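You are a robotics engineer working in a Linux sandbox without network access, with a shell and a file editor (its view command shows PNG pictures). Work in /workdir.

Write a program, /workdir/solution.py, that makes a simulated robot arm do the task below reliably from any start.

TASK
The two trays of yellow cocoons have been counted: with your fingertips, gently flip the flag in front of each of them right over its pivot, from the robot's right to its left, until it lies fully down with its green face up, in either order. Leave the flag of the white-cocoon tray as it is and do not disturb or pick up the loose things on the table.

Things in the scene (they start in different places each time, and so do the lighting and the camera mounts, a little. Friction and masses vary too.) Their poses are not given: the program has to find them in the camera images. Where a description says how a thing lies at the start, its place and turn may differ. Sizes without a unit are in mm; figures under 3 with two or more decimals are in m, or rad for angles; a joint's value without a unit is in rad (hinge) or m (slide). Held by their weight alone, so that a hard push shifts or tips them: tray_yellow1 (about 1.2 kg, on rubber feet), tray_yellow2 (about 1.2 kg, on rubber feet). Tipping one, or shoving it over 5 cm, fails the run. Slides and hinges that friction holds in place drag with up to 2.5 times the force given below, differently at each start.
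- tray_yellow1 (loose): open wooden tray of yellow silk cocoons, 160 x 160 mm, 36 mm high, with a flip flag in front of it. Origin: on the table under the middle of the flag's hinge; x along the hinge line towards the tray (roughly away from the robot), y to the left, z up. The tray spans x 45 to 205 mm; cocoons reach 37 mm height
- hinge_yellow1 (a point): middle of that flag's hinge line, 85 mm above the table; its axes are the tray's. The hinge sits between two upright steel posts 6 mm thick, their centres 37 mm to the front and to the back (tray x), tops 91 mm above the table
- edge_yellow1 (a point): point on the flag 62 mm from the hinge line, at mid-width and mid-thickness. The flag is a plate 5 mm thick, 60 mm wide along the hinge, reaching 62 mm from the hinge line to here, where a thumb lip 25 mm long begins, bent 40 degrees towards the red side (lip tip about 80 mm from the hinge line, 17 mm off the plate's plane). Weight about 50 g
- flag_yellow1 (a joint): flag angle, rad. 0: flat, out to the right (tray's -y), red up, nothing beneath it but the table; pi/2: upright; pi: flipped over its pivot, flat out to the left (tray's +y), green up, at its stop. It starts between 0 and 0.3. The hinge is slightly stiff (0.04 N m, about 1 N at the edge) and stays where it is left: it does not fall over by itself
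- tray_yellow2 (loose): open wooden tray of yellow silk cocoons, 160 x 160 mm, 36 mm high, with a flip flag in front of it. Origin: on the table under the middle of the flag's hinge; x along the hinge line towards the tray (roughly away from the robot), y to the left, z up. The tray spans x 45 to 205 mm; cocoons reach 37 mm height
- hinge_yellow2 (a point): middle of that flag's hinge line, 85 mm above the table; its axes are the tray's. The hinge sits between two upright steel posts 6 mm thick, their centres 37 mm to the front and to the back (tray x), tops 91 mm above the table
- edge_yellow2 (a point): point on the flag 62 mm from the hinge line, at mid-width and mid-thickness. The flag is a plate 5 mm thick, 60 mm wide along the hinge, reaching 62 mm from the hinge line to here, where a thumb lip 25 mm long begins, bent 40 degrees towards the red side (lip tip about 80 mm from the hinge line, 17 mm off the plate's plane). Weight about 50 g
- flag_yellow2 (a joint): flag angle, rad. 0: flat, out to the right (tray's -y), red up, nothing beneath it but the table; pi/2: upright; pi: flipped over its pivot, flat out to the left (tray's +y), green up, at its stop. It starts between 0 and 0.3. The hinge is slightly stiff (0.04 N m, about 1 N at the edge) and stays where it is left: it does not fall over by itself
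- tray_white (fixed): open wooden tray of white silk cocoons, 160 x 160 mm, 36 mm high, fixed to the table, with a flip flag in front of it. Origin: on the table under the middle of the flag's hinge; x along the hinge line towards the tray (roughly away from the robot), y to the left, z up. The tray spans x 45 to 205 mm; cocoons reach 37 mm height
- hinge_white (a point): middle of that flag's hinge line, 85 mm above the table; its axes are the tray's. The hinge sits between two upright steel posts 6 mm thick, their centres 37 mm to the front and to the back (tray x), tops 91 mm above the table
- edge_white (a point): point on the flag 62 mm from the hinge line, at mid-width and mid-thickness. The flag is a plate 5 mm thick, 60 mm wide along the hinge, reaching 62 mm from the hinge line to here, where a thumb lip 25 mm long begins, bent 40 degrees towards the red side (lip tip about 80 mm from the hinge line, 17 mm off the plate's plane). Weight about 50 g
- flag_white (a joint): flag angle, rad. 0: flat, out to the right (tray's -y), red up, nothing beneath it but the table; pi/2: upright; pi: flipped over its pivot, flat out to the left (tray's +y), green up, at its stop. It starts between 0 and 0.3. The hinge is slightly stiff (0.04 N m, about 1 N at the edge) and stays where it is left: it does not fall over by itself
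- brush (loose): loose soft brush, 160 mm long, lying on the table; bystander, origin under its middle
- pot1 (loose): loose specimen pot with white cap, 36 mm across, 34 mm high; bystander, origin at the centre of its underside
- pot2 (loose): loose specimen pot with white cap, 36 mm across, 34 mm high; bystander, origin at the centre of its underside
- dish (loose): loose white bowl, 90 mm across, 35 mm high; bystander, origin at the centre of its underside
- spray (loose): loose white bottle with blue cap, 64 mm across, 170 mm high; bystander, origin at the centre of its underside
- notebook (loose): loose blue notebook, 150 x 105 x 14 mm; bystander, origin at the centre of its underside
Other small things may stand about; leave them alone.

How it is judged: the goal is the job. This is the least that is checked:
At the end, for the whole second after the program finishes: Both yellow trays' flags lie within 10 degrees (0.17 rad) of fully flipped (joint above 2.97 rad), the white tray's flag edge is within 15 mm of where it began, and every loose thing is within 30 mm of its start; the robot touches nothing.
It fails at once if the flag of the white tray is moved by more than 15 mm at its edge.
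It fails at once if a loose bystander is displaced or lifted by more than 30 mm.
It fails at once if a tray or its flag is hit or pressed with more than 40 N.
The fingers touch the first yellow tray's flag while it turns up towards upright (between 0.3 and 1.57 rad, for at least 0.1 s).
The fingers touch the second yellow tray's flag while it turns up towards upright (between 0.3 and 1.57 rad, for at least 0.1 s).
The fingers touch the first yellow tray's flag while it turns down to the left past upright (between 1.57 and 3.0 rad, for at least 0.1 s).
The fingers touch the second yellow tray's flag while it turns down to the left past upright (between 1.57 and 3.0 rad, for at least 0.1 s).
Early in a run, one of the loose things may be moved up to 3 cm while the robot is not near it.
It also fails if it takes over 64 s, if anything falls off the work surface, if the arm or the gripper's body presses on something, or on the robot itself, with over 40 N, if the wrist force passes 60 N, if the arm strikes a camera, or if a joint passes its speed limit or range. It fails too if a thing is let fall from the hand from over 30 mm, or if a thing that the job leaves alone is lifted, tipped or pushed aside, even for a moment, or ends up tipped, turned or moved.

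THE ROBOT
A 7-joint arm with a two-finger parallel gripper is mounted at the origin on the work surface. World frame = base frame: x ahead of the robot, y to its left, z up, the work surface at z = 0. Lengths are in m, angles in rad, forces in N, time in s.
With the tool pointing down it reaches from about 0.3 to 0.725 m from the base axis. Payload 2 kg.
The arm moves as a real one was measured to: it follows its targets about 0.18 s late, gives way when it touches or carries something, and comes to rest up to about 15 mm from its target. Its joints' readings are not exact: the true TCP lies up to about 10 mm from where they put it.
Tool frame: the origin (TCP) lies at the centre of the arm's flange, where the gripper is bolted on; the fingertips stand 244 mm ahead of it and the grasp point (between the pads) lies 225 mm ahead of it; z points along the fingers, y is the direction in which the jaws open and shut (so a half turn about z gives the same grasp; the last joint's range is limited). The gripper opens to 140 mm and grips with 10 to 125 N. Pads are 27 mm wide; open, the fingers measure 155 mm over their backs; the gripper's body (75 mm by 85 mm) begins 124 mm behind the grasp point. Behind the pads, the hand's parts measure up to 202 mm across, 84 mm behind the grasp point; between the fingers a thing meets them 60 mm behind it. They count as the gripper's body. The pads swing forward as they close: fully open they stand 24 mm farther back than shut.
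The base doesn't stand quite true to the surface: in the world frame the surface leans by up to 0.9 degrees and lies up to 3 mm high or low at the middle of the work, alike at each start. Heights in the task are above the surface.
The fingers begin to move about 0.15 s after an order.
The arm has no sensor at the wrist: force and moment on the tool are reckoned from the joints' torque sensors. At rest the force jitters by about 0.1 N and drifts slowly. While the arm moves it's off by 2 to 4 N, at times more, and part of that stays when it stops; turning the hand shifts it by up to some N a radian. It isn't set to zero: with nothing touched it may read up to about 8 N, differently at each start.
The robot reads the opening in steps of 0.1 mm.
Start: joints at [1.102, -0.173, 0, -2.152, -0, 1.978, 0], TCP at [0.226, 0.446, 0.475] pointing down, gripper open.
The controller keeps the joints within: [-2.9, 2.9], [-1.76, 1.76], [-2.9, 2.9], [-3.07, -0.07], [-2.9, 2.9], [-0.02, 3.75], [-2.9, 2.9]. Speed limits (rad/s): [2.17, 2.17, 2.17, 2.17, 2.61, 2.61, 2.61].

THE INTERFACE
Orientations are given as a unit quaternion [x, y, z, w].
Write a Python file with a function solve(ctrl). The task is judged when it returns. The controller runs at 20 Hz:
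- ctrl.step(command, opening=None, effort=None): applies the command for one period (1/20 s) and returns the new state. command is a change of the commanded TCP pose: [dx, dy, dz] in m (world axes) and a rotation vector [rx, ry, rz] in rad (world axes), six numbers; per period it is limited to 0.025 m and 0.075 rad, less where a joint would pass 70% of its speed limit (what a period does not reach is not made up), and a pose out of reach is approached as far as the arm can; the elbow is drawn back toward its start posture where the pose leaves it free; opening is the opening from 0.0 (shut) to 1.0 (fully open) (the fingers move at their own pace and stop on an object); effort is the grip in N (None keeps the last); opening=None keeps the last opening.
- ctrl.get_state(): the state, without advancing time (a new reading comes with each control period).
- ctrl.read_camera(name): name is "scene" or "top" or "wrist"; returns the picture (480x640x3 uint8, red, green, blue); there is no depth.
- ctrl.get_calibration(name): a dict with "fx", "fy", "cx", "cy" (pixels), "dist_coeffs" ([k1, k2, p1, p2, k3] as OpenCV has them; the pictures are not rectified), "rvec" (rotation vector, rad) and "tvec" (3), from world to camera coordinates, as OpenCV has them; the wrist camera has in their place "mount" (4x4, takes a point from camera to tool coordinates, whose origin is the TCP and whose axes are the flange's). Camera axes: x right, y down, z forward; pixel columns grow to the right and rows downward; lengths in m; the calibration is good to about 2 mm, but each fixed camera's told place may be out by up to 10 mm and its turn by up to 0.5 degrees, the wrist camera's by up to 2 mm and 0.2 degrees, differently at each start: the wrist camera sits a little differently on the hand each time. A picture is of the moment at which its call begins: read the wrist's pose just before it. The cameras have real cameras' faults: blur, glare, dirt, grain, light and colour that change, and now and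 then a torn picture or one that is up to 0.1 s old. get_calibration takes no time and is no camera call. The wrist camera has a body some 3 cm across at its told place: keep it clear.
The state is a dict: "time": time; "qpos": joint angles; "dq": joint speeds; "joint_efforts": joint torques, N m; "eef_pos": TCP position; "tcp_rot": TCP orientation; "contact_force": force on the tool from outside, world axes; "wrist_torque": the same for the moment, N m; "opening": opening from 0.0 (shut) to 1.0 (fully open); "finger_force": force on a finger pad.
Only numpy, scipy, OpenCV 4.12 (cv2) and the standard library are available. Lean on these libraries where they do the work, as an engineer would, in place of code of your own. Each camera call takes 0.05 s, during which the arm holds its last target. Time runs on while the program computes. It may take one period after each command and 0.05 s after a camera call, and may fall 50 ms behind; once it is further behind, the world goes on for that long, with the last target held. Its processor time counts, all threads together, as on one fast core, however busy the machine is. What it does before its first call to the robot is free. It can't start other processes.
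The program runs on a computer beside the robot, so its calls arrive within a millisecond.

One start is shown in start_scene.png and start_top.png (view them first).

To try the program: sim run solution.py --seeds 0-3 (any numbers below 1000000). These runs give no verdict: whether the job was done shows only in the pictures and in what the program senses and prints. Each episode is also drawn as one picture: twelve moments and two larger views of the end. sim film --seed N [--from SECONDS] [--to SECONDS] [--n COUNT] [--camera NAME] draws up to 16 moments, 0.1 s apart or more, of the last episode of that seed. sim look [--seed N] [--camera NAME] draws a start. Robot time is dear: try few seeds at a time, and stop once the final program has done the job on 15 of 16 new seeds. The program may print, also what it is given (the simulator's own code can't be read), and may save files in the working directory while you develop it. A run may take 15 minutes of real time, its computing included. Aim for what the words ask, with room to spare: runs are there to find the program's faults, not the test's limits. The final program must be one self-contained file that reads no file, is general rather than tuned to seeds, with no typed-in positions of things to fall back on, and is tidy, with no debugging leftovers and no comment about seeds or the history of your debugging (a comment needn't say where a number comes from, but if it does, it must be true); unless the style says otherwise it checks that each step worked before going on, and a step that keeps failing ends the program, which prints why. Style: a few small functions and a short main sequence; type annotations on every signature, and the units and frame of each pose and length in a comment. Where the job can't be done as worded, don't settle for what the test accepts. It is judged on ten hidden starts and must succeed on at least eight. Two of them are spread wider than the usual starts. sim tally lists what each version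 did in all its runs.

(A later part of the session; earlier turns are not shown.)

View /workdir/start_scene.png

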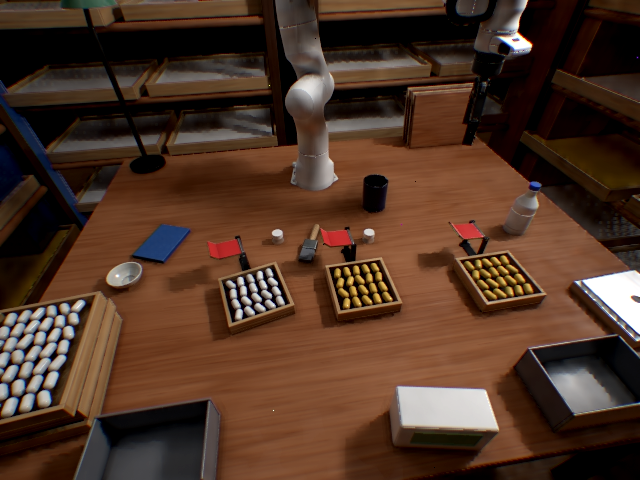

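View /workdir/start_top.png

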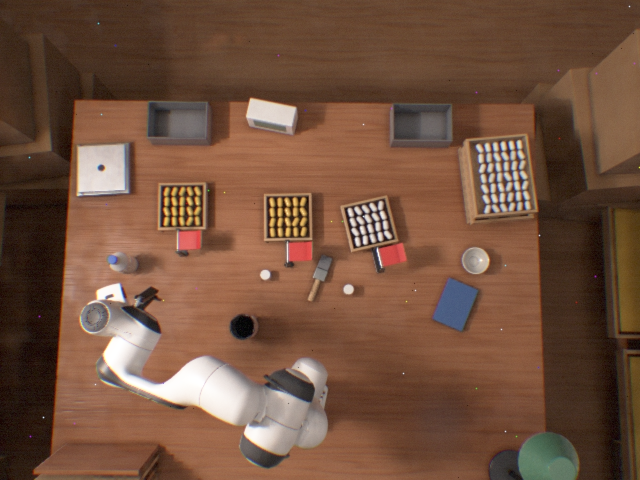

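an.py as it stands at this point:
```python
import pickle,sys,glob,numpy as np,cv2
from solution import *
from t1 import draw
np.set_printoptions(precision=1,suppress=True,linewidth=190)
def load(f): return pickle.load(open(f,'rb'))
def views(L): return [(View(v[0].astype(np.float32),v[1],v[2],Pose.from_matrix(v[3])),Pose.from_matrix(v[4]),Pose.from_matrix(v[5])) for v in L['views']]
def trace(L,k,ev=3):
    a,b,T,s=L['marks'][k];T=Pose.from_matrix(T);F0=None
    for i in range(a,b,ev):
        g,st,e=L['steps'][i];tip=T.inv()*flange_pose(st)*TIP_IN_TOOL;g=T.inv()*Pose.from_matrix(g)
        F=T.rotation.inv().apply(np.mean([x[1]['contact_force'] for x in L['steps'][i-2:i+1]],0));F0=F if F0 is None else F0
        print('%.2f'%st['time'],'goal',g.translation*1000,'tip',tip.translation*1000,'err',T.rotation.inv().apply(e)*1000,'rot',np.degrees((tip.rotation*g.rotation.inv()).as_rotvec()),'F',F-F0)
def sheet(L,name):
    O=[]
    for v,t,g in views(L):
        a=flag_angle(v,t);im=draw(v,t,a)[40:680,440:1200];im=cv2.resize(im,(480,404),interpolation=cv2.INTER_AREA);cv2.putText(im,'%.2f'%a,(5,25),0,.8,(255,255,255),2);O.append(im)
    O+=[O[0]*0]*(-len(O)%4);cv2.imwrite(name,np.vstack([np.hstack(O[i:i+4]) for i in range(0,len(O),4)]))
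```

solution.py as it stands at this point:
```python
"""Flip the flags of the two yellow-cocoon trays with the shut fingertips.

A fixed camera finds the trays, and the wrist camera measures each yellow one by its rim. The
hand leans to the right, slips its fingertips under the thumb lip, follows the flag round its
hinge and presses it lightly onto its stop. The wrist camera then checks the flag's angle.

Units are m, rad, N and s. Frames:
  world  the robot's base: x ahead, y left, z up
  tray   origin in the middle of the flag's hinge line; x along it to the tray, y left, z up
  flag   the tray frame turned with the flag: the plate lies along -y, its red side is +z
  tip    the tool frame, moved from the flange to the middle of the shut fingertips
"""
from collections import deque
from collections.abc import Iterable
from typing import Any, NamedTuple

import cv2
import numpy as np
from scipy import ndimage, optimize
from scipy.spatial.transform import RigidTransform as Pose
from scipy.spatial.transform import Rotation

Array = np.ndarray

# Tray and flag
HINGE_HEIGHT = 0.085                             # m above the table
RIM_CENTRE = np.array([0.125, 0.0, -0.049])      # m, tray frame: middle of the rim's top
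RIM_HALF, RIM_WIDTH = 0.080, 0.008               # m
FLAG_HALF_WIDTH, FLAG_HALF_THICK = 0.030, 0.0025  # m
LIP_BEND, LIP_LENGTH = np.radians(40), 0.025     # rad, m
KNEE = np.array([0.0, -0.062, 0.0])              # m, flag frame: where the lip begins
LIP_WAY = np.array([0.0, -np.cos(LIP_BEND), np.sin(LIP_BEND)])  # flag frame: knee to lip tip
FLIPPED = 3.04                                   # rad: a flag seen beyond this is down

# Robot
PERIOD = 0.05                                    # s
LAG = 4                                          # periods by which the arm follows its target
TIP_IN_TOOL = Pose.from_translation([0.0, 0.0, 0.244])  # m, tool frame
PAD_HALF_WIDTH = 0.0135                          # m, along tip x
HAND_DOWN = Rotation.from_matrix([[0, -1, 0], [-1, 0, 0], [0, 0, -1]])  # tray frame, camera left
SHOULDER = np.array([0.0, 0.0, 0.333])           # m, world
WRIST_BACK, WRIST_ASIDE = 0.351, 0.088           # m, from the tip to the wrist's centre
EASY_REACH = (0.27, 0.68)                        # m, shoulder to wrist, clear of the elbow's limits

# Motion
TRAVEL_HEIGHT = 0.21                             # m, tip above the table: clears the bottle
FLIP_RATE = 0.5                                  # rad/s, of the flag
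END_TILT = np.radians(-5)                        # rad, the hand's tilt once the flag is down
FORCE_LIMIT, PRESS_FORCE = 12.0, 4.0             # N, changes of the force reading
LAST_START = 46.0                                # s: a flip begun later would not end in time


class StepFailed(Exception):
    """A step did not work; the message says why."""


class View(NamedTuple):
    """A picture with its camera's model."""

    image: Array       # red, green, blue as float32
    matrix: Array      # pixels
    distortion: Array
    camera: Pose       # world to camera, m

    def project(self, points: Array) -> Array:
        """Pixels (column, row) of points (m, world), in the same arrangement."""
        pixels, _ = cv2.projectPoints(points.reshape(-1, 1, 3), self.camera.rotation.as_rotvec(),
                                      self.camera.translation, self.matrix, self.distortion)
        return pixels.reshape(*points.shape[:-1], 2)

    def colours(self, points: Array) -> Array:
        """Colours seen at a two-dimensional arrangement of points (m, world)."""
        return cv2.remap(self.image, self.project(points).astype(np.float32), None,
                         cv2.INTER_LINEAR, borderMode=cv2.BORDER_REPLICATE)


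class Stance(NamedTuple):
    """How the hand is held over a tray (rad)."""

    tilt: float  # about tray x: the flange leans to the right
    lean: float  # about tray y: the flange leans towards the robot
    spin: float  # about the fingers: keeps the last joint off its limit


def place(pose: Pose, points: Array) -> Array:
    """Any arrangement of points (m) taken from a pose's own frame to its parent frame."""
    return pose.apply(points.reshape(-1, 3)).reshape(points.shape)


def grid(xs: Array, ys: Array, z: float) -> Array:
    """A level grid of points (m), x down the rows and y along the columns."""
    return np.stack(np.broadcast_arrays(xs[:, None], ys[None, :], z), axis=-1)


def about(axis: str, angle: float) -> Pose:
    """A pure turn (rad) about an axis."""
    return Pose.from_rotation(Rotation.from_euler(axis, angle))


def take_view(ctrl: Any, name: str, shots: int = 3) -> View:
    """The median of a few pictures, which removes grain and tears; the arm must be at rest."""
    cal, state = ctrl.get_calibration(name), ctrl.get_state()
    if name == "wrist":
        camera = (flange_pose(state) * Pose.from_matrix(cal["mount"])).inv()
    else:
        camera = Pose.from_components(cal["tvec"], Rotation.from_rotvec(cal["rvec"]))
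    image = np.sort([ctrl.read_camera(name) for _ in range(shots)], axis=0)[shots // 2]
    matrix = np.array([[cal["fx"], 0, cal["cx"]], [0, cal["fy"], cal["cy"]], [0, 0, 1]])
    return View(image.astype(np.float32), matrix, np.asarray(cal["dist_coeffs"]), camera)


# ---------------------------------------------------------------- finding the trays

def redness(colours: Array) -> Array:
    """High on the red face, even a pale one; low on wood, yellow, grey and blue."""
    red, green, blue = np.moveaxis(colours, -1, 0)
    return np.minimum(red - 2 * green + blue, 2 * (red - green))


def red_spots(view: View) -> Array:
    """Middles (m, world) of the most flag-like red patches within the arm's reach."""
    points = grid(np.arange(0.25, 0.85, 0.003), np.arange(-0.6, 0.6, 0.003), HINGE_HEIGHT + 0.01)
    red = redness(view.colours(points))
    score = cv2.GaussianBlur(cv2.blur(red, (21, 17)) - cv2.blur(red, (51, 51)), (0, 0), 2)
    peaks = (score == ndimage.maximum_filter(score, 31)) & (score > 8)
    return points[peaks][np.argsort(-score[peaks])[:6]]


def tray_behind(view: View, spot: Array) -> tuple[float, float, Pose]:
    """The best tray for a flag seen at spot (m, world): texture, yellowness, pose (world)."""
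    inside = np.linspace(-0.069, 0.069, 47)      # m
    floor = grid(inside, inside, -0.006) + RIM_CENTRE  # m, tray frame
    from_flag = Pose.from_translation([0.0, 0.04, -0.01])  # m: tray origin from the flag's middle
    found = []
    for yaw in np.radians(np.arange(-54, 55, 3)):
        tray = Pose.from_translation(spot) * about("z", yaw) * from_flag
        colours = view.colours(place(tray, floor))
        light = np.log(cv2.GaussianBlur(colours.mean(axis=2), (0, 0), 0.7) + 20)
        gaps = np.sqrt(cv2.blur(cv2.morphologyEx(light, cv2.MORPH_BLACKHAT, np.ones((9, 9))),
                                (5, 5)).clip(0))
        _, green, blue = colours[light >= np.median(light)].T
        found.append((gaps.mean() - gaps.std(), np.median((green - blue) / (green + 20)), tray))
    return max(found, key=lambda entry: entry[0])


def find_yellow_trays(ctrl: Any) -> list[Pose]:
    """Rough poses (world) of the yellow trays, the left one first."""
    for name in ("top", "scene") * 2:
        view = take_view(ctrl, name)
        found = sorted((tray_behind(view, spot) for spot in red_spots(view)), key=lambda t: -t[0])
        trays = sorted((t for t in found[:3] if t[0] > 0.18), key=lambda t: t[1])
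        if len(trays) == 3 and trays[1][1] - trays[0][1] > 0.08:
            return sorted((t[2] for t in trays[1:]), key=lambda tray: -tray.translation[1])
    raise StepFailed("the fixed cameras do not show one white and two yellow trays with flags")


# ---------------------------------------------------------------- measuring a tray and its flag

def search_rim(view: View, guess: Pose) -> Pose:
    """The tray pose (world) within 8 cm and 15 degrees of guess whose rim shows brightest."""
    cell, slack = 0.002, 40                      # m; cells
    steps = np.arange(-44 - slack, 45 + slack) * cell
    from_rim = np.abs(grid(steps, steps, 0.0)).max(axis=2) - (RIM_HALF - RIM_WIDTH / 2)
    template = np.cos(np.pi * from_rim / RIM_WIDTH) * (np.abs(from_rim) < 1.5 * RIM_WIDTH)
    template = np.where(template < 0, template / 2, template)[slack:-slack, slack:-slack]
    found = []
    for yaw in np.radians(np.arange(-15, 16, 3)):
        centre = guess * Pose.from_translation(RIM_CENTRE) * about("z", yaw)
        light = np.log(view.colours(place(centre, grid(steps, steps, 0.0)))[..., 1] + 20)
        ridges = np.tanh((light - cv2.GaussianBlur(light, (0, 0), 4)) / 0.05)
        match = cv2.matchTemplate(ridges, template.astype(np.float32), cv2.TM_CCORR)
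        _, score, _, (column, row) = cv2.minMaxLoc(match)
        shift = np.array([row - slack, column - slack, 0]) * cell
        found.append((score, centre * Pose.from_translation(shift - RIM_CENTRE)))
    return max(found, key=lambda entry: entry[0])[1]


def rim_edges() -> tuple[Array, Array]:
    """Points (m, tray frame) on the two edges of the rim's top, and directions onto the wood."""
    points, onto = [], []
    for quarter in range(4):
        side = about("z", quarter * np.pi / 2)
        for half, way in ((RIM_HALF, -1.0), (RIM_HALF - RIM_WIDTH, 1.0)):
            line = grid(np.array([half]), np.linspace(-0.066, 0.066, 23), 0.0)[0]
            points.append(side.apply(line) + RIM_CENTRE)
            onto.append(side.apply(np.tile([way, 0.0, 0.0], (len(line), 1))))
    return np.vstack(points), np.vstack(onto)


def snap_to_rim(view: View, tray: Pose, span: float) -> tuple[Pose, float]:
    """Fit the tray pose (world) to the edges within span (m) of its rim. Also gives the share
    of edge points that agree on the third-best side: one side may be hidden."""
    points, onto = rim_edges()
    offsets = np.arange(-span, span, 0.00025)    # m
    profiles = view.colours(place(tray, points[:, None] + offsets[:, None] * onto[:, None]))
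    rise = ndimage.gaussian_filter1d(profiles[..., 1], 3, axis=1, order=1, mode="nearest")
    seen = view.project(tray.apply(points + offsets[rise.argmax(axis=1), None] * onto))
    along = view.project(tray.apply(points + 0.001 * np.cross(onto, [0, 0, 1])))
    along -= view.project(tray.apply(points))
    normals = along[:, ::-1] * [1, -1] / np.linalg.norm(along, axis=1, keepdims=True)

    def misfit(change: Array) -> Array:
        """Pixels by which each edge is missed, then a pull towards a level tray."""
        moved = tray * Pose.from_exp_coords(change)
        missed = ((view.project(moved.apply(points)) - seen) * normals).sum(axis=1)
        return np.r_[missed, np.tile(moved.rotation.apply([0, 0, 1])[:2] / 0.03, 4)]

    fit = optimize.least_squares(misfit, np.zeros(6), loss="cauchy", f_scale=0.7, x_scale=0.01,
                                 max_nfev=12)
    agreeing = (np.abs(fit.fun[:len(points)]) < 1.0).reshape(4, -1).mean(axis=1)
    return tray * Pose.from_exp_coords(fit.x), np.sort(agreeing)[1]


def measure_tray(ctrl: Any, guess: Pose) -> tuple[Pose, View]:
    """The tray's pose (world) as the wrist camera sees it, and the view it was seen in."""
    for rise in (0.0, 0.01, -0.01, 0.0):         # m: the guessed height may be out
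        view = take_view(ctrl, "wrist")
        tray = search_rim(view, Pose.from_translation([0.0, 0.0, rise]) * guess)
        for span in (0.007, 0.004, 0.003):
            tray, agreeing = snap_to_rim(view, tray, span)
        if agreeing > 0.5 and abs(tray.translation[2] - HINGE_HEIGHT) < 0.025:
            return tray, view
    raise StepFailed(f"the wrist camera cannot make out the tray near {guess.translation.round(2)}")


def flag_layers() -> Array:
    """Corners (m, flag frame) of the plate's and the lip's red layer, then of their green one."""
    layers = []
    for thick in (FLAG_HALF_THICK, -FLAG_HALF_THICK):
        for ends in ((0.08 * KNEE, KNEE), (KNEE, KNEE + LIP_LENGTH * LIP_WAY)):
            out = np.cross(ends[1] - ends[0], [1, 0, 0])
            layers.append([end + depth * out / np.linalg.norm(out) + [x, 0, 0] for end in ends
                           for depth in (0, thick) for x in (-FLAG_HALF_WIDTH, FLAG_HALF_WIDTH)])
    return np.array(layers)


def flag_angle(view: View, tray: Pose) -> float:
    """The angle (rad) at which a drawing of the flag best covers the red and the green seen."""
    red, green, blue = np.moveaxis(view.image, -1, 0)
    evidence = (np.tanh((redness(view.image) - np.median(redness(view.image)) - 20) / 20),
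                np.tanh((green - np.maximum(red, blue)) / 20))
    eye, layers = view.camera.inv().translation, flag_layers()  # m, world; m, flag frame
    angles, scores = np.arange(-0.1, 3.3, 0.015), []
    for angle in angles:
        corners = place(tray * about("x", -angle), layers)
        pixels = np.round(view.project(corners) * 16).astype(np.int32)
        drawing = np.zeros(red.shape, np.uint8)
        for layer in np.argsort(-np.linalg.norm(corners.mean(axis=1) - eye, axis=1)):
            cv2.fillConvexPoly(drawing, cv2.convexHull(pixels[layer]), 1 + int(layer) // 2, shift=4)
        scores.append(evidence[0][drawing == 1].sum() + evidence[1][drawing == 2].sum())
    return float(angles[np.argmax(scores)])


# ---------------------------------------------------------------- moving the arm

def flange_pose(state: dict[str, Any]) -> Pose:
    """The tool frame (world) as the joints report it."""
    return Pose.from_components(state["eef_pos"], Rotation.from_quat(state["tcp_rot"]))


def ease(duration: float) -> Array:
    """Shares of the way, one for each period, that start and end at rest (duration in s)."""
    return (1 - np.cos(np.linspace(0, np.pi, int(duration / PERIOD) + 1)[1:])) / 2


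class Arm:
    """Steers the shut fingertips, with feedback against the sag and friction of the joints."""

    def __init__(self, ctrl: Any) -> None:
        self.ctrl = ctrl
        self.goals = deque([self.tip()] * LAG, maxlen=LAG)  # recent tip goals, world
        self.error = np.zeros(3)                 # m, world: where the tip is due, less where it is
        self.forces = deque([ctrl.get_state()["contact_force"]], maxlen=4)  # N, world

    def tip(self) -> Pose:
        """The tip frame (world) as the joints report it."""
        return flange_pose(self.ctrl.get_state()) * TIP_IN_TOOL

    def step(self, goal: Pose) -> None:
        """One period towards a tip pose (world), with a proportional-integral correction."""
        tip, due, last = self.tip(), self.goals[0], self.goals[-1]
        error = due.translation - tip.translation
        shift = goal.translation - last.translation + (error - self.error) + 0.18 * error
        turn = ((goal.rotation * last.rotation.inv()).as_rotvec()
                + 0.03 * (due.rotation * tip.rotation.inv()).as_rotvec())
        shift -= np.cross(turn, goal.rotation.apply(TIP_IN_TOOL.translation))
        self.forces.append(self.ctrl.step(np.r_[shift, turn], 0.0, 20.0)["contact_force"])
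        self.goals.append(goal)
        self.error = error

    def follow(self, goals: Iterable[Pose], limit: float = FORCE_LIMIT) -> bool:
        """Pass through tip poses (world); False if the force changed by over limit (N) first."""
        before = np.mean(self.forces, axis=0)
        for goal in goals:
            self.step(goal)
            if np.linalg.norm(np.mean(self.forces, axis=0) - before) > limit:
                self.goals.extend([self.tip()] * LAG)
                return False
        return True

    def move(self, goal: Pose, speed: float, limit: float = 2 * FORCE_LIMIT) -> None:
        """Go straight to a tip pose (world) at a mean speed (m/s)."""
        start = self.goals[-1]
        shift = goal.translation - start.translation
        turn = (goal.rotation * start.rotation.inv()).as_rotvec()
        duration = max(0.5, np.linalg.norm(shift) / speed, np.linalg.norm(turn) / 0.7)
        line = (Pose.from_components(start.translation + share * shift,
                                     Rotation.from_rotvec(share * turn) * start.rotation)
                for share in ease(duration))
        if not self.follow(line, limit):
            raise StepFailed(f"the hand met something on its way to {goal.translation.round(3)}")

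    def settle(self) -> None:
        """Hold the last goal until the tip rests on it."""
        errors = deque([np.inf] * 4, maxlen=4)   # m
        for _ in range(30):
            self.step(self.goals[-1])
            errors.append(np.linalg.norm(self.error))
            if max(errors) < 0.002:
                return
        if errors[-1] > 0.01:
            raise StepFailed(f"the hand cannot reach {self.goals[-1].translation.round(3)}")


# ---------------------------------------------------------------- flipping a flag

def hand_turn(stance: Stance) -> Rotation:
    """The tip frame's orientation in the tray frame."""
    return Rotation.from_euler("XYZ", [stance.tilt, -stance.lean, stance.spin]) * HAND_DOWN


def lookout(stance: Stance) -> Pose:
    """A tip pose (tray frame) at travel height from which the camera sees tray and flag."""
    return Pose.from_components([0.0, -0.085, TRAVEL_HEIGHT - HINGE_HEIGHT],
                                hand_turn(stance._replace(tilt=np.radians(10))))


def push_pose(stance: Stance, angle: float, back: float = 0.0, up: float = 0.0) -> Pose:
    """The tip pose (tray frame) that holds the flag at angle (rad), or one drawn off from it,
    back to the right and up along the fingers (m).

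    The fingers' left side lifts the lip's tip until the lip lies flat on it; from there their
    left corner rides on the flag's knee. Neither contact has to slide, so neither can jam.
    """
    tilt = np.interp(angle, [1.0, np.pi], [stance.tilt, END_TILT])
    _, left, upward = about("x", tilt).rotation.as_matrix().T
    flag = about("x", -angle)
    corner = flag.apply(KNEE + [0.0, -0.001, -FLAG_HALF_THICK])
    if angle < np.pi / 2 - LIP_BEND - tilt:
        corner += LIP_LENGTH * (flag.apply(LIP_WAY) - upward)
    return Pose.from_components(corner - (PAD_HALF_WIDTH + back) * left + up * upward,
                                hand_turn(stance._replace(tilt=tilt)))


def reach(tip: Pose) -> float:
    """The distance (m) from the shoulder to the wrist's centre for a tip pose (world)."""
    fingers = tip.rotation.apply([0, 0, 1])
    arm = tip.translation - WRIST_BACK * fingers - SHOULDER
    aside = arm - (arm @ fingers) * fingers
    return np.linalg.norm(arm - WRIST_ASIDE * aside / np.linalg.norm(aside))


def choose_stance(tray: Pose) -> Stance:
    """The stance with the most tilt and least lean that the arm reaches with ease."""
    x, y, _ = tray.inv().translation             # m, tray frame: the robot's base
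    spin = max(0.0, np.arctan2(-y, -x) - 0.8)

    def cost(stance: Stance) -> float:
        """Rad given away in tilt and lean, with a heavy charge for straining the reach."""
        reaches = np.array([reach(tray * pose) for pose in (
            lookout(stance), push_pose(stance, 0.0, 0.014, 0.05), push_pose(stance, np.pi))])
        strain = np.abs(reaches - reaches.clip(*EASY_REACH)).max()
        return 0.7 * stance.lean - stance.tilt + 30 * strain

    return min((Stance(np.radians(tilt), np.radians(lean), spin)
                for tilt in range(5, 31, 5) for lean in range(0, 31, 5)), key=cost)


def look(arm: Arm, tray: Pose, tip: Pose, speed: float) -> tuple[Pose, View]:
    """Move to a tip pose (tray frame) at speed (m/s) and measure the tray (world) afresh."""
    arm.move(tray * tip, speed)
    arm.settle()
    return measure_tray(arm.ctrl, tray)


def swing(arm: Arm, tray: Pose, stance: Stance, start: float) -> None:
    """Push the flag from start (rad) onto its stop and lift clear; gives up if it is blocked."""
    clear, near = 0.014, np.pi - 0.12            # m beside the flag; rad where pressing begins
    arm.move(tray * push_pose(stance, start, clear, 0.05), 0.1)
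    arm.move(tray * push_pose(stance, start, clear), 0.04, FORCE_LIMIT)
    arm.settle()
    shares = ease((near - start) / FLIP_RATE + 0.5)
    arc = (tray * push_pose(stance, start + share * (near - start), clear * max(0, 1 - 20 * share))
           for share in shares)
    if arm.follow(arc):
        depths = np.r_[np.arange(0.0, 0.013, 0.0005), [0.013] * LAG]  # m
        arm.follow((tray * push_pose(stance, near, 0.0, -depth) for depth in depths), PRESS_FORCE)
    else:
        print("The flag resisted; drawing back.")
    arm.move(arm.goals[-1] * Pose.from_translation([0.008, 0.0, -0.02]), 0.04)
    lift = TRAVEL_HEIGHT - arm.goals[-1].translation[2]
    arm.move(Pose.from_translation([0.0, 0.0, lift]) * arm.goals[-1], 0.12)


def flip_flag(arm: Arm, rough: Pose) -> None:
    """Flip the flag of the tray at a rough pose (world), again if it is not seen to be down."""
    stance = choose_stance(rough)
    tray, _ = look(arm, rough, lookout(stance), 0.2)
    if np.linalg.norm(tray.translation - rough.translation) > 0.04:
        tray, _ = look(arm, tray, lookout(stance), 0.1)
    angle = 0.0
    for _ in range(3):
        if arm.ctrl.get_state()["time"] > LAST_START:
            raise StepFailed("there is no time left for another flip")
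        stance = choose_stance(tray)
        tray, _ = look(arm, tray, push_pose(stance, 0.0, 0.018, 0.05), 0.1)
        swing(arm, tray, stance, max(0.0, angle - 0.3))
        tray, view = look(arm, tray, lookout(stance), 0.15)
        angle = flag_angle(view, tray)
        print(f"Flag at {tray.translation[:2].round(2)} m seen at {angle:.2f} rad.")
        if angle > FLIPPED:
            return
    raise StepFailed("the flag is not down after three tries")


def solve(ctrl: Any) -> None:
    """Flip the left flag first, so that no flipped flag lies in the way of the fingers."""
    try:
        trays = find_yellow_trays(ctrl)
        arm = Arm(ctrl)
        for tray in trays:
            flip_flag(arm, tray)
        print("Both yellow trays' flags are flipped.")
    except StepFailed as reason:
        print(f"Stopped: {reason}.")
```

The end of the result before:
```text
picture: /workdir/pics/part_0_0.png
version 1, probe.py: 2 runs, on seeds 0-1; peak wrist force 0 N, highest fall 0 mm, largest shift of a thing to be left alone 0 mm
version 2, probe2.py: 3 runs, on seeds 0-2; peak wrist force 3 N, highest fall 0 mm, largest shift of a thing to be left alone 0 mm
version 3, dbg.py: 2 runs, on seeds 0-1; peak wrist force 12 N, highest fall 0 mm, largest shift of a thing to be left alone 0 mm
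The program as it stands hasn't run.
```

```bash
cd /workdir; python3 -c "
from an import *
L=load('data/run_1799214577007203436.pkl');trace(L,1)" | tail -32 | head -24; echo; python3 -c "
from an import *
L=load('data/run_1799214575631150872.pkl');trace(L,0)" | tail -45 | head -38; echo;  python3 -c "
from an import *
L=load('data/run_1799214575631150872.pkl');trace(L,2)" | tail -24 | head -18
```

```text
23.59 goal [ -0.  -14.3  58.3] tip [  1.5 -15.3  60.7] err [-1.4 -3.  -2.8] rot [2.2 0.1 0. ] F [ 1.3 -0.6  1. ]
23.74 goal [-0.  -9.9 58.5] tip [  1.9 -14.3  59.7] err [-1.8 -1.2 -2. ] rot [2.4 0.2 0. ] F [-0.1 -1.5  1.4]
23.89 goal [ 0.  -4.9 58.4] tip [  1.8 -11.   58.2] err [-1.9  1.3 -0.1] rot [2.5 0.3 0. ] F [ 1.  -0.9  0.3]
24.04 goal [-0.   0.4 57.8] tip [ 1.6 -4.9 58.4] err [-1.4 -0.3  0.3] rot [2.4 0.3 0.1] F [ 1.4 -1.3  0.3]
24.19 goal [ 0.   6.  56.6] tip [ 1.7 -1.4 58.6] err [-1.7  1.3 -0.5] rot [2.1 0.1 0.1] F [ 1.9 -2.8  1. ]
24.34 goal [ 0.  11.8 54.8] tip [ 1.9  4.4 58. ] err [-1.9  2.1 -1.3] rot [ 2.2 -0.  -0. ] F [ 2.2 -3.5  1.8]
24.49 goal [-0.  17.4 52.4] tip [ 1.9 12.3 56.1] err [-2.1  0.2 -1.3] rot [ 2.2 -0.2 -0.1] F [ 1.  -2.1  2.3]
24.64 goal [-0.  22.8 49.3] tip [ 0.6 18.6 53.7] err [-1.1 -1.3 -1.2] rot [ 2.2 -0.2 -0. ] F [ 1.3 -1.2  3.2]
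24.79 goal [-0.  27.9 45.7] tip [-0.7 22.5 51.7] err [ 0.3 -0.3 -1.9] rot [ 2.1 -0.2 -0.1] F [ 0.8 -1.3  3.2]
24.94 goal [-0.  32.4 41.8] tip [-1.8 26.4 49.7] err [ 1.4  1.3 -3.5] rot [ 2.  -0.4 -0.1] F [ 1.8 -2.3  2.9]
25.09 goal [-0.  36.3 37.5] tip [-2.2 32.  45.3] err [ 2.2  1.  -4. ] rot [ 1.8 -0.5 -0.1] F [ 2.3 -2.3  3.6]
25.24 goal [ 0.  39.6 33.1] tip [-2.7 38.  38.1] err [ 2.4 -1.2 -1.7] rot [ 1.7 -0.5 -0.1] F [ 1.8 -1.2  4.2]
25.39 goal [-0.  42.3 28.8] tip [-4.2 40.6 31.7] err [ 3.7 -1.5  1.1] rot [ 1.6 -0.3 -0.1] F [ 2.5 -0.4  4.4]
25.54 goal [-0.  44.4 24.6] tip [-4.4 42.  28.5] err [4.7 0.1 0.9] rot [ 1.5 -0.3 -0. ] F [ 0.5 -0.5  5.3]
25.69 goal [ 0.  46.  20.9] tip [-4.1 43.9 24.5] err [ 4.1  0.6 -0.1] rot [ 1.3 -0.3  0. ] F [-0.  -1.3  5.1]
25.84 goal [ 0.  47.1 17.6] tip [-3.5 45.9 19.1] err [3.7 0.3 1.2] rot [ 1.  -0.2  0.1] F [-0.7 -1.2  4.5]
25.99 goal [ 0.  47.9 14.8] tip [-1.6 47.9 15.5] err [ 2.3 -0.4  2.2] rot [ 0.8 -0.1  0.1] F [-0.5 -1.9  5.3]
26.14 goal [-0.  48.4 12.8] tip [-0.2 48.9 14.2] err [ 0.4 -1.   1.1] rot [ 0.7 -0.2  0. ] F [-0.1 -1.7  4.9]
26.29 goal [ 0.  48.6 11.4] tip [-0.3 49.  13.1] err [ 0.3 -0.7 -0.1] rot [ 0.5 -0.2 -0. ] F [-0.8 -1.8  3.9]
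26.44 goal [ 0.  48.8 10.8] tip [-0.3 49.2 11.7] err [ 0.3 -0.5 -0.4] rot [ 0.3 -0.2 -0. ] F [-0.8 -1.8  4.4]
26.59 goal [-0.  48.7 10.2] tip [-0.2 49.2 11.6] err [ 0.2 -0.5 -0.7] rot [ 0.1 -0.2 -0.1] F [-1.6 -2.2  6.5]
26.74 goal [-0.  48.7  8.7] tip [-0.2 49.2 11.5] err [ 0.1 -0.4 -0.8] rot [ 0.1 -0.2 -0.1] F [-1.7 -2.1  6.2]
26.89 goal [-0.  48.6  7.2] tip [-0.2 49.2 11.5] err [ 0.2 -0.5 -2.3] rot [ 0.  -0.2 -0.1] F [-1.8 -2.2  7.5]
27.04 goal [ 0.  48.5  5.7] tip [-0.2 49.1 11.3] err [ 0.2 -0.5 -3.6] rot [ 0.  -0.2 -0.1] F [-2.  -1.7  9.5]

10.72 goal [  0.  -70.   17.2] tip [  0.1 -73.1  11.1] err [-0.1  1.2  1.2] rot [-0.4 -0.6  0.2] F [-1.3 -0.7 -2.1]
10.87 goal [ -0.  -67.9  21.8] tip [ -0.1 -70.8  15.7] err [-0.   1.1  1.8] rot [-0.3 -0.6  0.2] F [-1.  -0.6 -1.6]
11.02 goal [  0.  -65.3  26.4] tip [ -0.1 -68.5  21.9] err [0.1 0.5 0.4] rot [-0.3 -0.5  0.2] F [-1.1  0.1 -2.3]
11.17 goal [  0.  -62.1  31.1] tip [ -0.2 -66.3  26.8] err [ 0.1  0.9 -0.6] rot [-0.4 -0.5  0.2] F [-1.4 -0.8 -2. ]
11.32 goal [  0.  -58.4  35.6] tip [ -0.2 -64.1  30.6] err [0.2 1.6 0.2] rot [-0.4 -0.5  0.1] F [-2.1 -1.7 -1.8]
11.47 goal [  0. -54.  40.] tip [ -0.3 -60.8  35.3] err [0.3 2.4 0.5] rot [-0.5 -0.4  0.1] F [-1.  -2.3 -1. ]
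11.62 goal [  0.  -49.1  44. ] tip [ -0.5 -56.1  40.9] err [ 0.4  2.2 -0.5] rot [-0.6 -0.3  0.1] F [-1.5 -1.8 -1.5]
11.77 goal [  0.  -43.8  47.9] tip [ -0.5 -51.3  45.3] err [ 0.5  2.1 -1.3] rot [ 0.6 -0.3  0.2] F [-1.8 -2.2 -1.1]
11.92 goal [  0.  -38.1  51.3] tip [ -0.5 -44.6  50.5] err [ 0.5  1.6 -2. ] rot [ 2.  -0.1  0.2] F [-2.1 -3.3  0.1]
12.07 goal [  0.  -31.9  54.1] tip [ -0.3 -36.4  55.3] err [ 0.4 -1.1 -3.7] rot [ 2.7 -0.   0.2] F [-2.4 -3.6  1.7]
12.22 goal [ -0.  -25.5  56.3] tip [ -0.2 -31.   57.9] err [ 0.2 -1.5 -3.9] rot [2.9 0.  0.2] F [-2.  -2.   2.3]
12.37 goal [ -0.  -18.8  57.8] tip [  0.1 -25.8  59.9] err [ 0.   0.1 -3.6] rot [ 2.9 -0.   0.1] F [-3.3 -2.7  4.2]
12.52 goal [  0.  -12.1  58.5] tip [  0.3 -17.8  61.9] err [-0.2 -0.2 -4. ] rot [3.  0.  0.1] F [-3.  -1.7  7. ]
12.67 goal [ 0.  -5.4 58.4] tip [ 0.5 -8.3 62.8] err [-0.5 -2.9 -4.3] rot [3.2 0.  0.1] F [-2.6  0.   8.2]
12.82 goal [ 0.   1.2 57.6] tip [ 0.8 -0.3 62.4] err [-0.7 -4.9 -4.1] rot [3.3 0.  0.1] F [-3.   0.7  8.2]
12.97 goal [ 0.   7.5 56.2] tip [ 1.   5.8 61.3] err [-0.9 -4.8 -3.8] rot [ 3.5 -0.  -0. ] F [-2.1  2.   9.9]
13.12 goal [ 0.  13.5 54.1] tip [ 1.3 11.4 58.4] err [-1.2 -4.6 -3.1] rot [ 3.6 -0.  -0.1] F [-2.3  2.3 10.8]
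13.27 goal [ 0.  19.  51.5] tip [-0.3 11.7 48.4] err [-0.7 -0.6  2.3] rot [ 2.8  0.2 -0. ] F [-1.1  0.3  2.1]
13.42 goal [ 0.  24.1 48.5] tip [-1.5 16.5 41.8] err [ 1.8  3.2 10. ] rot [ 2.7  0.5 -0. ] F [-1.1 -0.3  0.4]
13.57 goal [ 0.  28.6 45.1] tip [-0.3 24.9 46.1] err [0.9 0.3 5.5] rot [2.4 0.7 0.1] F [-1.3 -0.5 -1.2]
13.72 goal [ 0.  32.6 41.6] tip [ 0.5 29.8 48.5] err [-0.5 -1.7 -2.6] rot [1.9 0.6 0.1] F [-1.1  1.  -0. ]
13.87 goal [ 0.  36.  37.8] tip [-0.5 33.2 41.1] err [-0.  -0.6 -1.6] rot [ 1.8  0.4 -0. ] F [-0.2  1.   0.2]
14.02 goal [ 0.  38.9 34.1] tip [-1.3 37.4 33.1] err [ 1.3 -1.2  4.1] rot [ 1.9  0.5 -0.1] F [-0.7  1.9  0.1]
14.17 goal [ 0.  41.4 30.4] tip [-0.9 38.8 32.2] err [ 0.9 -0.6  3.5] rot [ 1.7  0.6 -0.1] F [-1.2  1.   0.2]
14.32 goal [ 0.  43.3 26.9] tip [-0.7 40.3 32.1] err [ 0.8  0.8 -0.9] rot [ 1.5  0.6 -0.1] F [-1.2  0.6 -0. ]
14.47 goal [ 0.  44.9 23.6] tip [-0.4 43.1 27.2] err [ 0.5  0.7 -1.2] rot [ 1.2  0.5 -0.1] F [-1.5  0.9  0. ]
14.62 goal [ 0.  46.1 20.6] tip [-0.4 46.1 21.4] err [ 0.3 -0.9  1.7] rot [ 1.1  0.5 -0.1] F [-1.   1.3 -0.3]
14.77 goal [ 0. 47. 18.] tip [-0.4 46.9 19.6] err [ 0.5 -1.2  1.8] rot [ 1.   0.5 -0.2] F [-1.   1.2  0.4]
14.92 goal [ 0.  47.7 15.7] tip [-0.3 47.1 19.2] err [ 0.3 -0.3 -0.7] rot [ 0.8  0.5 -0.2] F [-1.2  2.4  0.7]
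15.07 goal [ 0.  48.1 13.8] tip [-0.1 47.9 16.2] err [ 0.2 -0.2 -1. ] rot [ 0.6  0.4 -0.2] F [-1.4  0.7  0.7]
15.22 goal [ 0.  48.5 12.4] tip [-0.2 48.6 13. ] err [ 0.1 -0.4  0.5] rot [ 0.4  0.3 -0.2] F [-1.6  1.1  0.4]
15.37 goal [-0.  48.7 11.4] tip [-0.3 48.9 11.7] err [ 0.3 -0.5  0.9] rot [ 0.2  0.4 -0.2] F [-0.6  1.8 -0.6]
15.52 goal [ 0.  48.7 10.8] tip [-0.2 49.  11.4] err [ 0.2 -0.4  0.2] rot [ 0.   0.4 -0.2] F [-1.   0.9  0.1]
15.67 goal [ 0.  48.8 10.7] tip [-0.1 49.1 10.8] err [ 0.1 -0.3 -0.1] rot [-0.2  0.4 -0.1] F [-1.7  1.1 -0.4]
15.82 goal [ 0.  48.7  9.2] tip [-0.  49.  10.8] err [ 0.  -0.3 -0.1] rot [-0.4  0.4 -0.1] F [-1.9  2.3  0.4]
15.97 goal [-0.  48.6  7.7] tip [-0.  49.  10.7] err [-0.  -0.3 -1. ] rot [-0.4  0.4 -0.1] F [-2.9  3.1  1.6]
16.12 goal [ 0.1 48.9 11. ] tip [ 0.1 49.  10.5] err [0. 0. 0.] rot [-0. -0. -0.] F [-4.1  3.6  4.7]
16.27 goal [ 0.1 46.7 17.6] tip [ 0.1 49.  10.7] err [ 0.   0.  -0.1] rot [-0.  -0.1  0. ] F [-3.9  3.4  3.7]

40.99 goal [ 0.  25.5 47.5] tip [ 0.3 19.  47.5] err [0.1 2.2 1.9] rot [2.2 0.1 0.1] F [0.6 1.1 0.9]
41.14 goal [-0.  30.  43.9] tip [ 0.7 23.2 46.1] err [-0.5  1.7  2.4] rot [2.1 0.2 0.2] F [0.4 0.2 0.2]
41.29 goal [ 0.  34.2 39.9] tip [ 1. 27. 46.] err [-0.9  3.1 -1.1] rot [1.9 0.1 0.1] F [0.3 0.4 0.7]
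41.44 goal [-0.  38.  35.4] tip [ 1.2 33.1 41.3] err [-1.1  1.9 -2.1] rot [ 1.8 -0.   0.1] F [0.1 0.3 0.8]
41.59 goal [-0.  41.1 30.8] tip [ 1.2 39.1 34.5] err [-1.3 -0.5  0.3] rot [ 1.7 -0.1  0.1] F [1.1 1.4 0.5]
41.74 goal [ 0.  43.7 26.3] tip [ 0.4 42.3 30.3] err [-0.7 -1.4  1.1] rot [1.7 0.  0. ] F [1.1 1.3 1. ]
41.89 goal [-0.  45.6 22. ] tip [-0.  43.9 27.8] err [ 0.1 -0.4 -1. ] rot [ 1.6 -0.  -0. ] F [1.2 1.1 1.1]
42.04 goal [ 0.  46.9 18.2] tip [ 0.3 46.  23. ] err [-0.2 -0.2 -1.5] rot [ 1.3 -0.  -0.1] F [1.8 3.1 1.2]
42.19 goal [ 0.  47.8 15. ] tip [-0.2 48.1 16.9] err [-0.1 -0.9  0.6] rot [ 1.1  0.1 -0.1] F [1.1 1.9 1.2]
42.34 goal [ 0.  48.4 12.7] tip [-1.  48.9 13.7] err [ 0.9 -1.2  1.7] rot [ 0.8  0.2 -0.1] F [0.9 2.3 0.8]
42.49 goal [ 0.  48.7 11.2] tip [-0.8 49.1 13.2] err [ 0.9 -0.8 -0. ] rot [ 0.5  0.2 -0.1] F [1.  3.1 0.8]
42.64 goal [-0.  48.8 10.7] tip [-0.7 49.3 11.8] err [ 0.7 -0.6 -0.9] rot [ 0.1  0.2 -0.1] F [0.5 3.  1. ]
42.79 goal [-0.  48.7  9.7] tip [-0.5 49.5 10.4] err [ 0.6 -0.7  0.1] rot [-0.1  0.2 -0.1] F [0.2 1.6 0.1]
42.94 goal [-0.  48.6  8.2] tip [-0.4 49.5 10.5] err [ 0.4 -0.7 -0.2] rot [-0.2  0.2 -0.1] F [-1.2  1.2  0.8]
43.09 goal [ 0.  48.6  6.7] tip [-0.4 49.4 10.4] err [ 0.4 -0.8 -1.7] rot [-0.3  0.2 -0.1] F [-1.3  1.8  2.2]
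43.24 goal [ 0.  48.5  5.2] tip [-0.4 49.4 10.2] err [ 0.4 -0.8 -3. ] rot [-0.3  0.2 -0.1] F [-2.1  3.2  5.2]
43.39 goal [-0.4 48.  14.4] tip [-0.4 49.4 10.2] err [-0.1  0.  -0. ] rot [-0. -0.  0.] F [-2.4  3.8  6.1]
43.54 goal [-0.4 45.  23.6] tip [-0.3 49.3 10.5] err [-0.  -0.6  1.8] rot [-0.  -0.1 -0. ] F [-0.5  3.9  2.3]
```

```bash
cd /workdir; python3 - <<'E'
s=open('solution.py').read()
i=s.index("def hand_turn(")
s=s[:i]+'''def hand_turn(stance: Stance) -> Rotation:
    """The tip frame's orientation in the tray frame."""
    return Rotation.from_euler("XYZ", [stance.tilt, -stance.lean, stance.spin]) * HAND_DOWN


def lookout(stance: Stance) -> Pose:
    """A tip pose (tray frame) at travel height from which the camera sees tray and flag."""
    return Pose.from_components([0.0, -0.085, TRAVEL_HEIGHT - HINGE_HEIGHT],
                                hand_turn(stance._replace(tilt=np.radians(10))))


def beside(stance: Stance, point: Array, back: float, up: float) -> Pose:
    """The tip pose (tray frame) that has the fingertips' left corner at a point (m, tray frame),
    then drawn back to the right and up along the fingers (m)."""
    offset = about("x", stance.tilt).apply([0.0, -PAD_HALF_WIDTH - back, up])
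    return Pose.from_components(point + offset, hand_turn(stance))


def lift_pose(stance: Stance, angle: float, back: float = 0.0, up: float = 0.0) -> Pose:
    """The tip pose (tray frame) whose side carries the lip's tip at a flag angle (rad).
    The fingers creep upwards along the lip, so that friction helps to lift it."""
    overlap = 0.027 - 0.012 * angle              # m of finger below the lip's tip
    lip_tip = KNEE + LIP_LENGTH * LIP_WAY + [0.0, -0.0016, -0.0019]  # m, flag frame: green edge
    return beside(stance, about("x", -angle).apply(lip_tip), back, up - overlap)


def push_pose(stance: Stance, angle: float, up: float = 0.0) -> Pose:
    """The tip pose (tray frame) that pushes the plate's green face at a flag angle (rad).
    The fingertips keep well inside the knee: on the lip's slope they would wedge."""
    inside = 0.013                               # m
    stance = stance._replace(tilt=np.interp(angle, [1.0, 2.9], [stance.tilt, END_TILT]))
    flag, knee = about("x", -angle), KNEE - [0.0, 0.0, FLAG_HALF_THICK]
    if angle + stance.tilt < np.pi / 2:          # the knee still rests on the fingers' side
        return beside(stance, flag.apply(knee), 0.0, up - inside)
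    return beside(stance, flag.apply(knee + [0.0, inside, 0.0]), 0.0, up)


def ready(stance: Stance) -> Pose:
    """The tip pose (tray frame) from which the fingers slide down past the lip."""
    return lift_pose(stance, 0.0, 0.016, 0.05)


def reach(tip: Pose) -> float:
    """The distance (m) from the shoulder to the wrist's centre for a tip pose (world)."""
    fingers = tip.rotation.apply([0, 0, 1])
    arm = tip.translation - WRIST_BACK * fingers - SHOULDER
    aside = arm - (arm @ fingers) * fingers
    return np.linalg.norm(arm - WRIST_ASIDE * aside / np.linalg.norm(aside))


def choose_stance(tray: Pose) -> Stance:
    """The stance with the most tilt and least lean that the arm reaches with ease."""
    x, y, _ = tray.inv().translation             # m, tray frame: the robot's base
    spin = max(0.0, np.arctan2(-y, -x) - 0.8)

    def cost(stance: Stance) -> float:
        """Rad given away in tilt and lean, with a heavy charge for straining the reach."""
        reaches = np.array([reach(tray * pose)
                            for pose in (lookout(stance), ready(stance), push_pose(stance, np.pi))])
        strain = np.abs(reaches - reaches.clip(*EASY_REACH)).max()
        return 0.7 * stance.lean - stance.tilt + 30 * strain

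    return min((Stance(np.radians(tilt), np.radians(lean), spin)
                for tilt in range(5, 31, 5) for lean in range(0, 31, 5)), key=cost)


def look(arm: Arm, tray: Pose, tip: Pose, speed: float) -> tuple[Pose, View]:
    """Move to a tip pose (tray frame) at speed (m/s) and measure the tray (world) afresh."""
    arm.move(tray * tip, speed)
    arm.settle()
    return measure_tray(arm.ctrl, tray)


def sweep(start: float, end: float) -> Array:
    """Flag angles (rad), one for each period, of a gentle stroke."""
    return start + (end - start) * ease((end - start) / FLIP_RATE + 0.4)


def lift_lip(arm: Arm, tray: Pose, stance: Stance, end: float) -> None:
    """From the ready pose, get under the lip and raise the flag to end (rad); tray in world."""
    arm.move(tray * lift_pose(stance, 0.0, 0.014), 0.045, FORCE_LIMIT)
    arm.move(tray * lift_pose(stance, 0.0), 0.025, FORCE_LIMIT)
    if not arm.follow(tray * lift_pose(stance, angle) for angle in sweep(0.0, end)):
        raise StepFailed("the flag resists being lifted")


def push_over(arm: Arm, tray: Pose, from_above: Pose, stance: Stance, start: float) -> None:
    """Push the flag from start (rad) over its pivot and down until its stop is felt.

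    The joints' reading errors change as the hand straightens, so the path passes from tray
    (world, seen with the hand tilted) to from_above (world, seen with it nearly upright).
    """
    def goal(angle: float, up: float = 0.0) -> Pose:
        """The tip pose (world) for a flag angle (rad), raised along the fingers by up (m)."""
        drift = np.interp(angle, [1.0, 2.2], [0, 1]) * (from_above.translation - tray.translation)
        return Pose.from_translation(drift) * tray * push_pose(stance, angle, up)

    end = np.pi - 0.25                           # rad: 12 mm short of the stop
    arm.move(goal(start), 0.035, FORCE_LIMIT)
    if not arm.follow(goal(angle) for angle in sweep(start, end)):
        raise StepFailed("the flag resists being pushed over")
    depths = np.arange(0.0, 0.024, 0.0006)       # m
    arm.follow((goal(end, -depth) for depth in depths), (FORCE_LIMIT, FORCE_LIMIT, PRESS_FORCE))


def withdraw(arm: Arm) -> None:
    """Draw the fingers back along themselves, then rise to travel height."""
    arm.move(arm.goals[-1] * Pose.from_translation([0.0, 0.0, -0.03]), 0.05)
    rise = TRAVEL_HEIGHT - arm.goals[-1].translation[2]  # m
    arm.move(Pose.from_translation([0.0, 0.0, rise]) * arm.goals[-1], 0.12)


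def swing(arm: Arm, from_above: Pose, angle: float) -> None:
    """One try at a flag that stands at angle (rad); from_above is its tray's pose (world)."""
    stance = choose_stance(from_above)
    tray, _ = look(arm, from_above, ready(stance), 0.1)
    lifted = np.radians(60) - stance.tilt        # rad: from here the fingers' side clears the lip
    start = max(lifted - 0.15, angle - 0.35)     # rad: safely behind the flag
    try:
        if angle < lifted + 0.2:
            lift_lip(arm, tray, stance, lifted)
        else:
            arm.move(tray * push_pose(stance, start, 0.05), 0.1)
        push_over(arm, tray, from_above, stance, start)
    except StepFailed as reason:
        print(f"Drawing back: {reason}.")
    withdraw(arm)


def flip_flag(arm: Arm, rough: Pose) -> None:
    """Flip the flag of the tray at a rough pose (world), again if it is not seen to be down."""
    above = lookout(choose_stance(rough))
    tray, _ = look(arm, rough, above, 0.2)
    if np.linalg.norm(tray.translation - rough.translation) > 0.045:
        tray, _ = look(arm, tray, above, 0.1)
    angle = 0.0
    for _ in range(3):
        if arm.ctrl.get_state()["time"] > LAST_START:
            raise StepFailed("there is no time left for another flip")
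        swing(arm, tray, angle)
        tray, view = look(arm, tray, above, 0.15)
        angle = flag_angle(view, tray)
        print(f"Flag at {tray.translation[:2].round(2)} m seen at {angle:.2f} rad.")
        if angle > FLIPPED:
            return
    raise StepFailed("the flag is not down after three tries")


'''+s[s.index("def solve("):]
s=s.replace('''limit: float = FORCE_LIMIT) -> bool:
        """Pass through tip poses (world); False if the force changed by over limit (N) first."""''','''limit: ArrayLike = FORCE_LIMIT) -> bool:
        """Pass through tip poses (world); False if the force along a world axis changed by
        more than limit (N) first."""''')
s=s.replace("if np.linalg.norm(np.mean(self.forces, axis=0) - before) > limit:","if np.any(np.abs(np.mean(self.forces, axis=0) - before) > limit):")
s=s.replace("import numpy as np\n","import numpy as np\nfrom numpy.typing import ArrayLike\n")
s=s.replace("np.radians(-5)  ","np.radians(-7)  ").replace("12.0, 4.0","10.0, 3.0")
open('solution.py','w').write(s)
w=open('wrap.txt').read()
w=w.replace('''def _w(arm,tray,stance,start):
    a=len(_L['steps']);print('stance',np.degrees(stance).round(),start)
    try:_swing(arm,tray,stance,start)
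    finally:_L['marks'].append((a,len(_L['steps']),tray.as_matrix(),tuple(stance)))''','''def _w(arm,tray,start):
    a=len(_L['steps']);stance=choose_stance(tray);print('stance',np.degrees(stance).round(),start)
    try:_swing(arm,tray,start)
    finally:_L['marks'].append((a,len(_L['steps']),_L['views'][-1][4],tuple(stance)))''')
open('wrap.txt','w').write(w)
E
cat solution.py wrap.txt > dbg.py; sim run dbg.py --seeds 0-1
```

```text
seed 0: ran (45.7 s, 1.2 s of it while the program computed)
  peaks (forces smoothed over 0.04 s; joint_speed as a share of its limit): {'wrist_N': 9.01, 'joint_speed': 0.46}
  printed:
    t=5.8 moved [ -1.8 -20.5   6.1] [-0.4  0.2  2.7] z 91.1
    stance [30.  0.  0.] 0.0
    t=8.7 moved [-4.8  2.2 -5.8] [-0.2  0.3  0.3] z 85.3
    t=23.2 moved [-0.1  0.3 -1.3] [-0.  -0.1  0. ] z 89.8
    Flag at [0.53 0.06] m seen at 3.14 rad.
    t=27.0 moved [ -2.3 -14.    4.1] [-0.6  1.2 -2.7] z 89.1
    stance [30.  0.  0.] 0.0
    t=30.0 moved [-2.3  2.6 -6.9] [-0.2  0.  -0.1] z 82.2
    t=44.3 moved [-1.3  1.8 -1.6] [-0.3 -0.3 -0.9] z 87.4
    Flag at [ 0.46 -0.35] m seen at 3.15 rad.
    Both yellow trays' flags are flipped.
    data/run_1799214815502207821.pkl
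seed 1: ran (43.06 s, 1.16 s of it while the program computed)
  peaks (forces smoothed over 0.04 s; joint_speed as a share of its limit): {'wrist_N': 10.65, 'joint_speed': 0.6}
  printed:
    t=4.1 moved [ -9.1 -38.1   4.9] [-0.7  0.5 -2.4] z 89.9
    stance [30.  0.  0.] 0.0
    t=7.0 moved [-2.9  4.2 -5.3] [-0.1  0.4  0. ] z 84.6
    t=21.3 moved [-2.2  1.4 -2.2] [-0.  -0.1 -0.7] z 87.7
    Flag at [ 0.43 -0.02] m seen at 3.15 rad.
    t=24.4 moved [ -0.5 -33.3   2.5] [-0.9  0.8 -4. ] z 87.5
    stance [30.  0.  0.] 0.0
    t=27.4 moved [ 0.3  5.6 -3.6] [-0.   0.6  0.3] z 83.8
    t=41.6 moved [-0.8  6.4 -0.9] [-0.1 -0.  -1.4] z 86.5
    Flag at [ 0.41 -0.28] m seen at 3.14 rad.
    Both yellow trays' flags are flipped.
    data/run_1799214813883427273.pkl
seed 0 drawn, picture: /workdir/pics/film_9_0.png
seed 1 drawn, picture: /workdir/pics/film_9_1.png
2 run
```

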